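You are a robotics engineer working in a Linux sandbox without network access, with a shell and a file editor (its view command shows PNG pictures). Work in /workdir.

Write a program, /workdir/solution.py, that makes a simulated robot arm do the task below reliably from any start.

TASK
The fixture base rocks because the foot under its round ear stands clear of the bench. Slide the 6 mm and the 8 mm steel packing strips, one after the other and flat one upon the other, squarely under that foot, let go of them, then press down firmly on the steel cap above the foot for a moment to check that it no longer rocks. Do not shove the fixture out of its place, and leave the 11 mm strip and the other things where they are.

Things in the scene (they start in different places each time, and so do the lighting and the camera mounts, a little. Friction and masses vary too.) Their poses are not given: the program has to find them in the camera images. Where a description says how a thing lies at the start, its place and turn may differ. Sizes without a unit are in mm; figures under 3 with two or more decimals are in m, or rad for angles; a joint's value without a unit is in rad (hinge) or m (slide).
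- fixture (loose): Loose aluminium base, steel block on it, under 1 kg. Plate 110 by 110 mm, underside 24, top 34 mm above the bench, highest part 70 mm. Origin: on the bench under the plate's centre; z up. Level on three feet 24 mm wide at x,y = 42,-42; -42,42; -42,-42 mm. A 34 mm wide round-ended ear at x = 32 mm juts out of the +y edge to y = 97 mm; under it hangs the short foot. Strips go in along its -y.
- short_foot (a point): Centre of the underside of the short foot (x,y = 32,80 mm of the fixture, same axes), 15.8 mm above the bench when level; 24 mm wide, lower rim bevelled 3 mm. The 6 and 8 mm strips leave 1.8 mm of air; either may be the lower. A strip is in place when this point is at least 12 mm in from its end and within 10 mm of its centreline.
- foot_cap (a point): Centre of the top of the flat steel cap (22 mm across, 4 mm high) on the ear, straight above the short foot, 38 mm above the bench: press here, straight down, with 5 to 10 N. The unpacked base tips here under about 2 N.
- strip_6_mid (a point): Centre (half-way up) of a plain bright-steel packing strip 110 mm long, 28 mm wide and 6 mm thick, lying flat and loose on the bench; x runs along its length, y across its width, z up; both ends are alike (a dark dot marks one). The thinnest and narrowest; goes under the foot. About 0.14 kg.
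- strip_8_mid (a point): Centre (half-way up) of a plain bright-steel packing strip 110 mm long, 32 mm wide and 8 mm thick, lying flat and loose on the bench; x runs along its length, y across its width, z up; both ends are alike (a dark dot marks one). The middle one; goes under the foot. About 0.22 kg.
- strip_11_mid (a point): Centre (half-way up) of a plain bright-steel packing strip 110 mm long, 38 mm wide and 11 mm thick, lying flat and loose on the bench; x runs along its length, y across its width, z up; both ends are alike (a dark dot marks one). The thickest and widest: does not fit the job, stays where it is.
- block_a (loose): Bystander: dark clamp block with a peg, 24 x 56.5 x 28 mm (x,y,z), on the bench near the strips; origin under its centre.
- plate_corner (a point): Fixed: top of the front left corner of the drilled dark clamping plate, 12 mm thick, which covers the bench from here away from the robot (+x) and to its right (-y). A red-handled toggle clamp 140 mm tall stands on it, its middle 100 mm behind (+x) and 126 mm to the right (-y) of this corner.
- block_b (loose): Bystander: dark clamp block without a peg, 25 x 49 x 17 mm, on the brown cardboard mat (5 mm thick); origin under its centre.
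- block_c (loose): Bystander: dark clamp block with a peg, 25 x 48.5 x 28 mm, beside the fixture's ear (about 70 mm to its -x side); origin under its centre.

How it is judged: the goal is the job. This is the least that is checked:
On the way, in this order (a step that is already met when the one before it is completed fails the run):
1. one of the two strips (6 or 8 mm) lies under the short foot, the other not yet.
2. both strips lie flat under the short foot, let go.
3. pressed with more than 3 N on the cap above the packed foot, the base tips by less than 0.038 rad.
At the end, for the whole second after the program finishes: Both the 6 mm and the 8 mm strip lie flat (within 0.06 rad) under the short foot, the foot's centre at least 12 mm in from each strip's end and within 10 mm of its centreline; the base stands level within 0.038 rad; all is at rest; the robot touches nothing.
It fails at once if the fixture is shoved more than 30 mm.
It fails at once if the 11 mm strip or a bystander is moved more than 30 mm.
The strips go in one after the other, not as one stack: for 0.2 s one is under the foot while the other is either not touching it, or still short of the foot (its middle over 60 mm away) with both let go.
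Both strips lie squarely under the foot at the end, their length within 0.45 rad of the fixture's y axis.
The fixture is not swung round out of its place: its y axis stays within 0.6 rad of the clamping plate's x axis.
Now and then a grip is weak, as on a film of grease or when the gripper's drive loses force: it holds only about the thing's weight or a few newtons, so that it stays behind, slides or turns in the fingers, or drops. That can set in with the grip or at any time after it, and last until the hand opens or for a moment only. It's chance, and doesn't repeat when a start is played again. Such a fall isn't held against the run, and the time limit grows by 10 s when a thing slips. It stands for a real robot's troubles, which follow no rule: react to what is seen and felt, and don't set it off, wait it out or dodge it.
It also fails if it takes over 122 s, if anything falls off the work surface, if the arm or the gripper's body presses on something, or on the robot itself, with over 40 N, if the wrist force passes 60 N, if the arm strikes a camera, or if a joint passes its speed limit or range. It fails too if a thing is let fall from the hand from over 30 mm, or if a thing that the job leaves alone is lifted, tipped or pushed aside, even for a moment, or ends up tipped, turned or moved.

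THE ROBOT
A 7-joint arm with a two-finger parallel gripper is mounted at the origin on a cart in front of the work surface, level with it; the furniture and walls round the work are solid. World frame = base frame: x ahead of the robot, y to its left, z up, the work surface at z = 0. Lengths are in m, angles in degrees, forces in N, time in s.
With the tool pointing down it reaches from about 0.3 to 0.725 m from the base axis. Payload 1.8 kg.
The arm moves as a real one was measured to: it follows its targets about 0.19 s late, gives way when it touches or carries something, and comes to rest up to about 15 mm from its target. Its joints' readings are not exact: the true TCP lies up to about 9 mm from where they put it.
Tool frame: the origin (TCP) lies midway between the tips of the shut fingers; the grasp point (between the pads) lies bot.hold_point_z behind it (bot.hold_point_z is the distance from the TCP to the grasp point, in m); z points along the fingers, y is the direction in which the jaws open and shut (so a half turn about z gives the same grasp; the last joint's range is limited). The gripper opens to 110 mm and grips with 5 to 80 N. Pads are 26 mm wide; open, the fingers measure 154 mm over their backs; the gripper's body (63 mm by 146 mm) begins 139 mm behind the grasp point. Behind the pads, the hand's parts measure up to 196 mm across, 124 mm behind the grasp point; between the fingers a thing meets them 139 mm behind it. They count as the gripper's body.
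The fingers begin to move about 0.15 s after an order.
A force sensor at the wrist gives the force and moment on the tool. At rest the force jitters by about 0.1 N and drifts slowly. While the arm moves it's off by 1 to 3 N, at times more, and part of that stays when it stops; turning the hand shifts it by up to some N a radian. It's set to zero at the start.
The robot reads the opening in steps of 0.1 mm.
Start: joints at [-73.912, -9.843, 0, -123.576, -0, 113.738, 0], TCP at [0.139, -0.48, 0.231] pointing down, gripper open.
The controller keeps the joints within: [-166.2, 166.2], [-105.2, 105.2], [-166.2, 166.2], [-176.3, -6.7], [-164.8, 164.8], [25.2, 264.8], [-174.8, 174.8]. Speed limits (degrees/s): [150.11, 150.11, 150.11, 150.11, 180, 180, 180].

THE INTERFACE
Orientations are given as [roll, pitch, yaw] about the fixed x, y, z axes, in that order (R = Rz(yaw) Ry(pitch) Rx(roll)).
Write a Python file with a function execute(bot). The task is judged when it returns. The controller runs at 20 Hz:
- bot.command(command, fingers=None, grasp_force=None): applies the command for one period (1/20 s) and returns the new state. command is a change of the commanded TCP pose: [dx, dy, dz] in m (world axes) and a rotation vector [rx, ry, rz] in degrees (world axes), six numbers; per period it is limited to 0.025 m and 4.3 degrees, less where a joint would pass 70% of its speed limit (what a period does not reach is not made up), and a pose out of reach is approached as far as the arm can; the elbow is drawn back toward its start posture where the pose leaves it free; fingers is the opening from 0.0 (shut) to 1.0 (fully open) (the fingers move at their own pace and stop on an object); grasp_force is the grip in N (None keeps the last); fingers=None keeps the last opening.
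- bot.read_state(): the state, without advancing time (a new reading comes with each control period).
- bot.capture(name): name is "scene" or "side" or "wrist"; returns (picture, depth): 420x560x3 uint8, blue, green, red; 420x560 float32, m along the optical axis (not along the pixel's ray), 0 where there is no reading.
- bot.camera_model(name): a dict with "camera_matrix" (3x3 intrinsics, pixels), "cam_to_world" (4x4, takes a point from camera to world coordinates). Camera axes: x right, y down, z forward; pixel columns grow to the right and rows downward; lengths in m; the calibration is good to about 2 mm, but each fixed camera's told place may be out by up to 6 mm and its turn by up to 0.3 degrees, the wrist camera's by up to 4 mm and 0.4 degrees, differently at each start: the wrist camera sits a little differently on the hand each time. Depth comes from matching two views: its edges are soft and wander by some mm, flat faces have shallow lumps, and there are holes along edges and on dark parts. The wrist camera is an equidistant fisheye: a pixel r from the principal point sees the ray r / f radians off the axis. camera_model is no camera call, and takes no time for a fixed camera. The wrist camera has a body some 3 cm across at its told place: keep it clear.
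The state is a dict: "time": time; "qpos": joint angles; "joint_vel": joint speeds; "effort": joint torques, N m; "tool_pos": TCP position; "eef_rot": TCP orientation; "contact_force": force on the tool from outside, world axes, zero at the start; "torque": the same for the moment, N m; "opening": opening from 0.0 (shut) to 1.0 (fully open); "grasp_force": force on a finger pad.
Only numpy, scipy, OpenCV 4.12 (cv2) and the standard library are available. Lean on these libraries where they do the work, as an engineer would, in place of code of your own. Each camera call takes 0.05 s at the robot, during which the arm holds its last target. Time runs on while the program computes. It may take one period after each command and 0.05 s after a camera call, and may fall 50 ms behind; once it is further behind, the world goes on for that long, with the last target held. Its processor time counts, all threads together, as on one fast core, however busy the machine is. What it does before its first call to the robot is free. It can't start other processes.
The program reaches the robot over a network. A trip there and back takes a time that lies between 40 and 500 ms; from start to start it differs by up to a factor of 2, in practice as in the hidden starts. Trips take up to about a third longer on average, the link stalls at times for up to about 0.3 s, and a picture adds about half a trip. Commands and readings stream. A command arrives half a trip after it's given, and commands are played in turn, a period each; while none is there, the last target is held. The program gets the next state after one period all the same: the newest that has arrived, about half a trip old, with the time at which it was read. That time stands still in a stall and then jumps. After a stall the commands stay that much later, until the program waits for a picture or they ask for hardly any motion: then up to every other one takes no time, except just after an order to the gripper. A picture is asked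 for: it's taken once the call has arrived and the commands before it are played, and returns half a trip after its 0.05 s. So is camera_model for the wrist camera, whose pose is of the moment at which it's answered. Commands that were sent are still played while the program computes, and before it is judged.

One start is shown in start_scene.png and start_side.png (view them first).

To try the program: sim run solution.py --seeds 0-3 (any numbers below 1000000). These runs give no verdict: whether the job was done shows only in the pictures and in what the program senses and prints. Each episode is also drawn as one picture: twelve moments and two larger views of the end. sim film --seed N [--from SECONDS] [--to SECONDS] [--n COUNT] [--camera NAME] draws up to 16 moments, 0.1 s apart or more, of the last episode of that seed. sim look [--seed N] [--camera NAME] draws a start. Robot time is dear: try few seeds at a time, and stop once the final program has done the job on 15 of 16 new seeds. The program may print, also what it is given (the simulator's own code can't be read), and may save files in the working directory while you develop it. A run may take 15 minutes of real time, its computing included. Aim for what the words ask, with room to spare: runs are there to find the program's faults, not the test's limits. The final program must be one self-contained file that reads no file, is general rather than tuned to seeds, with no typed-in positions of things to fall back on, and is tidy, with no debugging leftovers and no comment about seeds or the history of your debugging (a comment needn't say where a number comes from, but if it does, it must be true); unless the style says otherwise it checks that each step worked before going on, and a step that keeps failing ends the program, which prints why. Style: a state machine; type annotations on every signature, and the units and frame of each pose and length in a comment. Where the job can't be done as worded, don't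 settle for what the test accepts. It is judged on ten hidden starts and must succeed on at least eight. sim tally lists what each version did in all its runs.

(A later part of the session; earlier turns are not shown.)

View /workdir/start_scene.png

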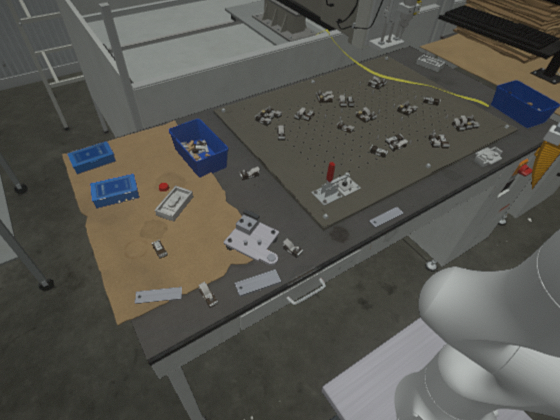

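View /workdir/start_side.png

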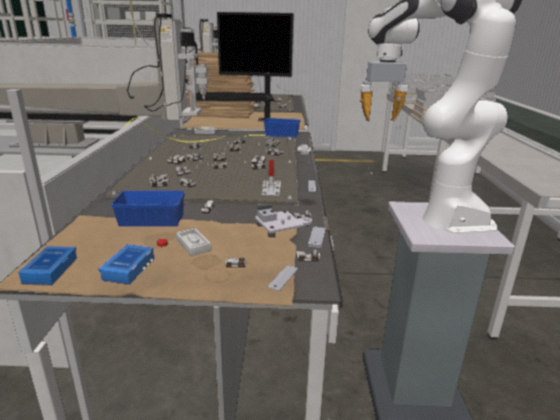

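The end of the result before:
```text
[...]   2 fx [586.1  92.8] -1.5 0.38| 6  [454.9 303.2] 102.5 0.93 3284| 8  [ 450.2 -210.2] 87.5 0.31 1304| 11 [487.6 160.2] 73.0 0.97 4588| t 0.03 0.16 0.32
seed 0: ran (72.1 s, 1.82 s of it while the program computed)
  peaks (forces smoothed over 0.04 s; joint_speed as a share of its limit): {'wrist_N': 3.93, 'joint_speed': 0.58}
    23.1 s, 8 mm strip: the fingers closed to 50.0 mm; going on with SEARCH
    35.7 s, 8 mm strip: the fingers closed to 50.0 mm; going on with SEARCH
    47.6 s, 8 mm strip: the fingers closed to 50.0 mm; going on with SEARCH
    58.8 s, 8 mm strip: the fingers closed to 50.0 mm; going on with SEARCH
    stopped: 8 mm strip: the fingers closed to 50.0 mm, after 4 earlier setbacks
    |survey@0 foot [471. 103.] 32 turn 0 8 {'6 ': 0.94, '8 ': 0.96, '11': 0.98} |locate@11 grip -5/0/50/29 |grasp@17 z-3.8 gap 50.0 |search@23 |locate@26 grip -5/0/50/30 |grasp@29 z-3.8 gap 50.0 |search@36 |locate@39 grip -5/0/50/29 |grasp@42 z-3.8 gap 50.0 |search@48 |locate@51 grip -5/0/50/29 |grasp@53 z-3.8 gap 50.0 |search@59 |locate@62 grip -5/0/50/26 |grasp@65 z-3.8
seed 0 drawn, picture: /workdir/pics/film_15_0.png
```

View /workdir/a.png

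View /workdir/b.png

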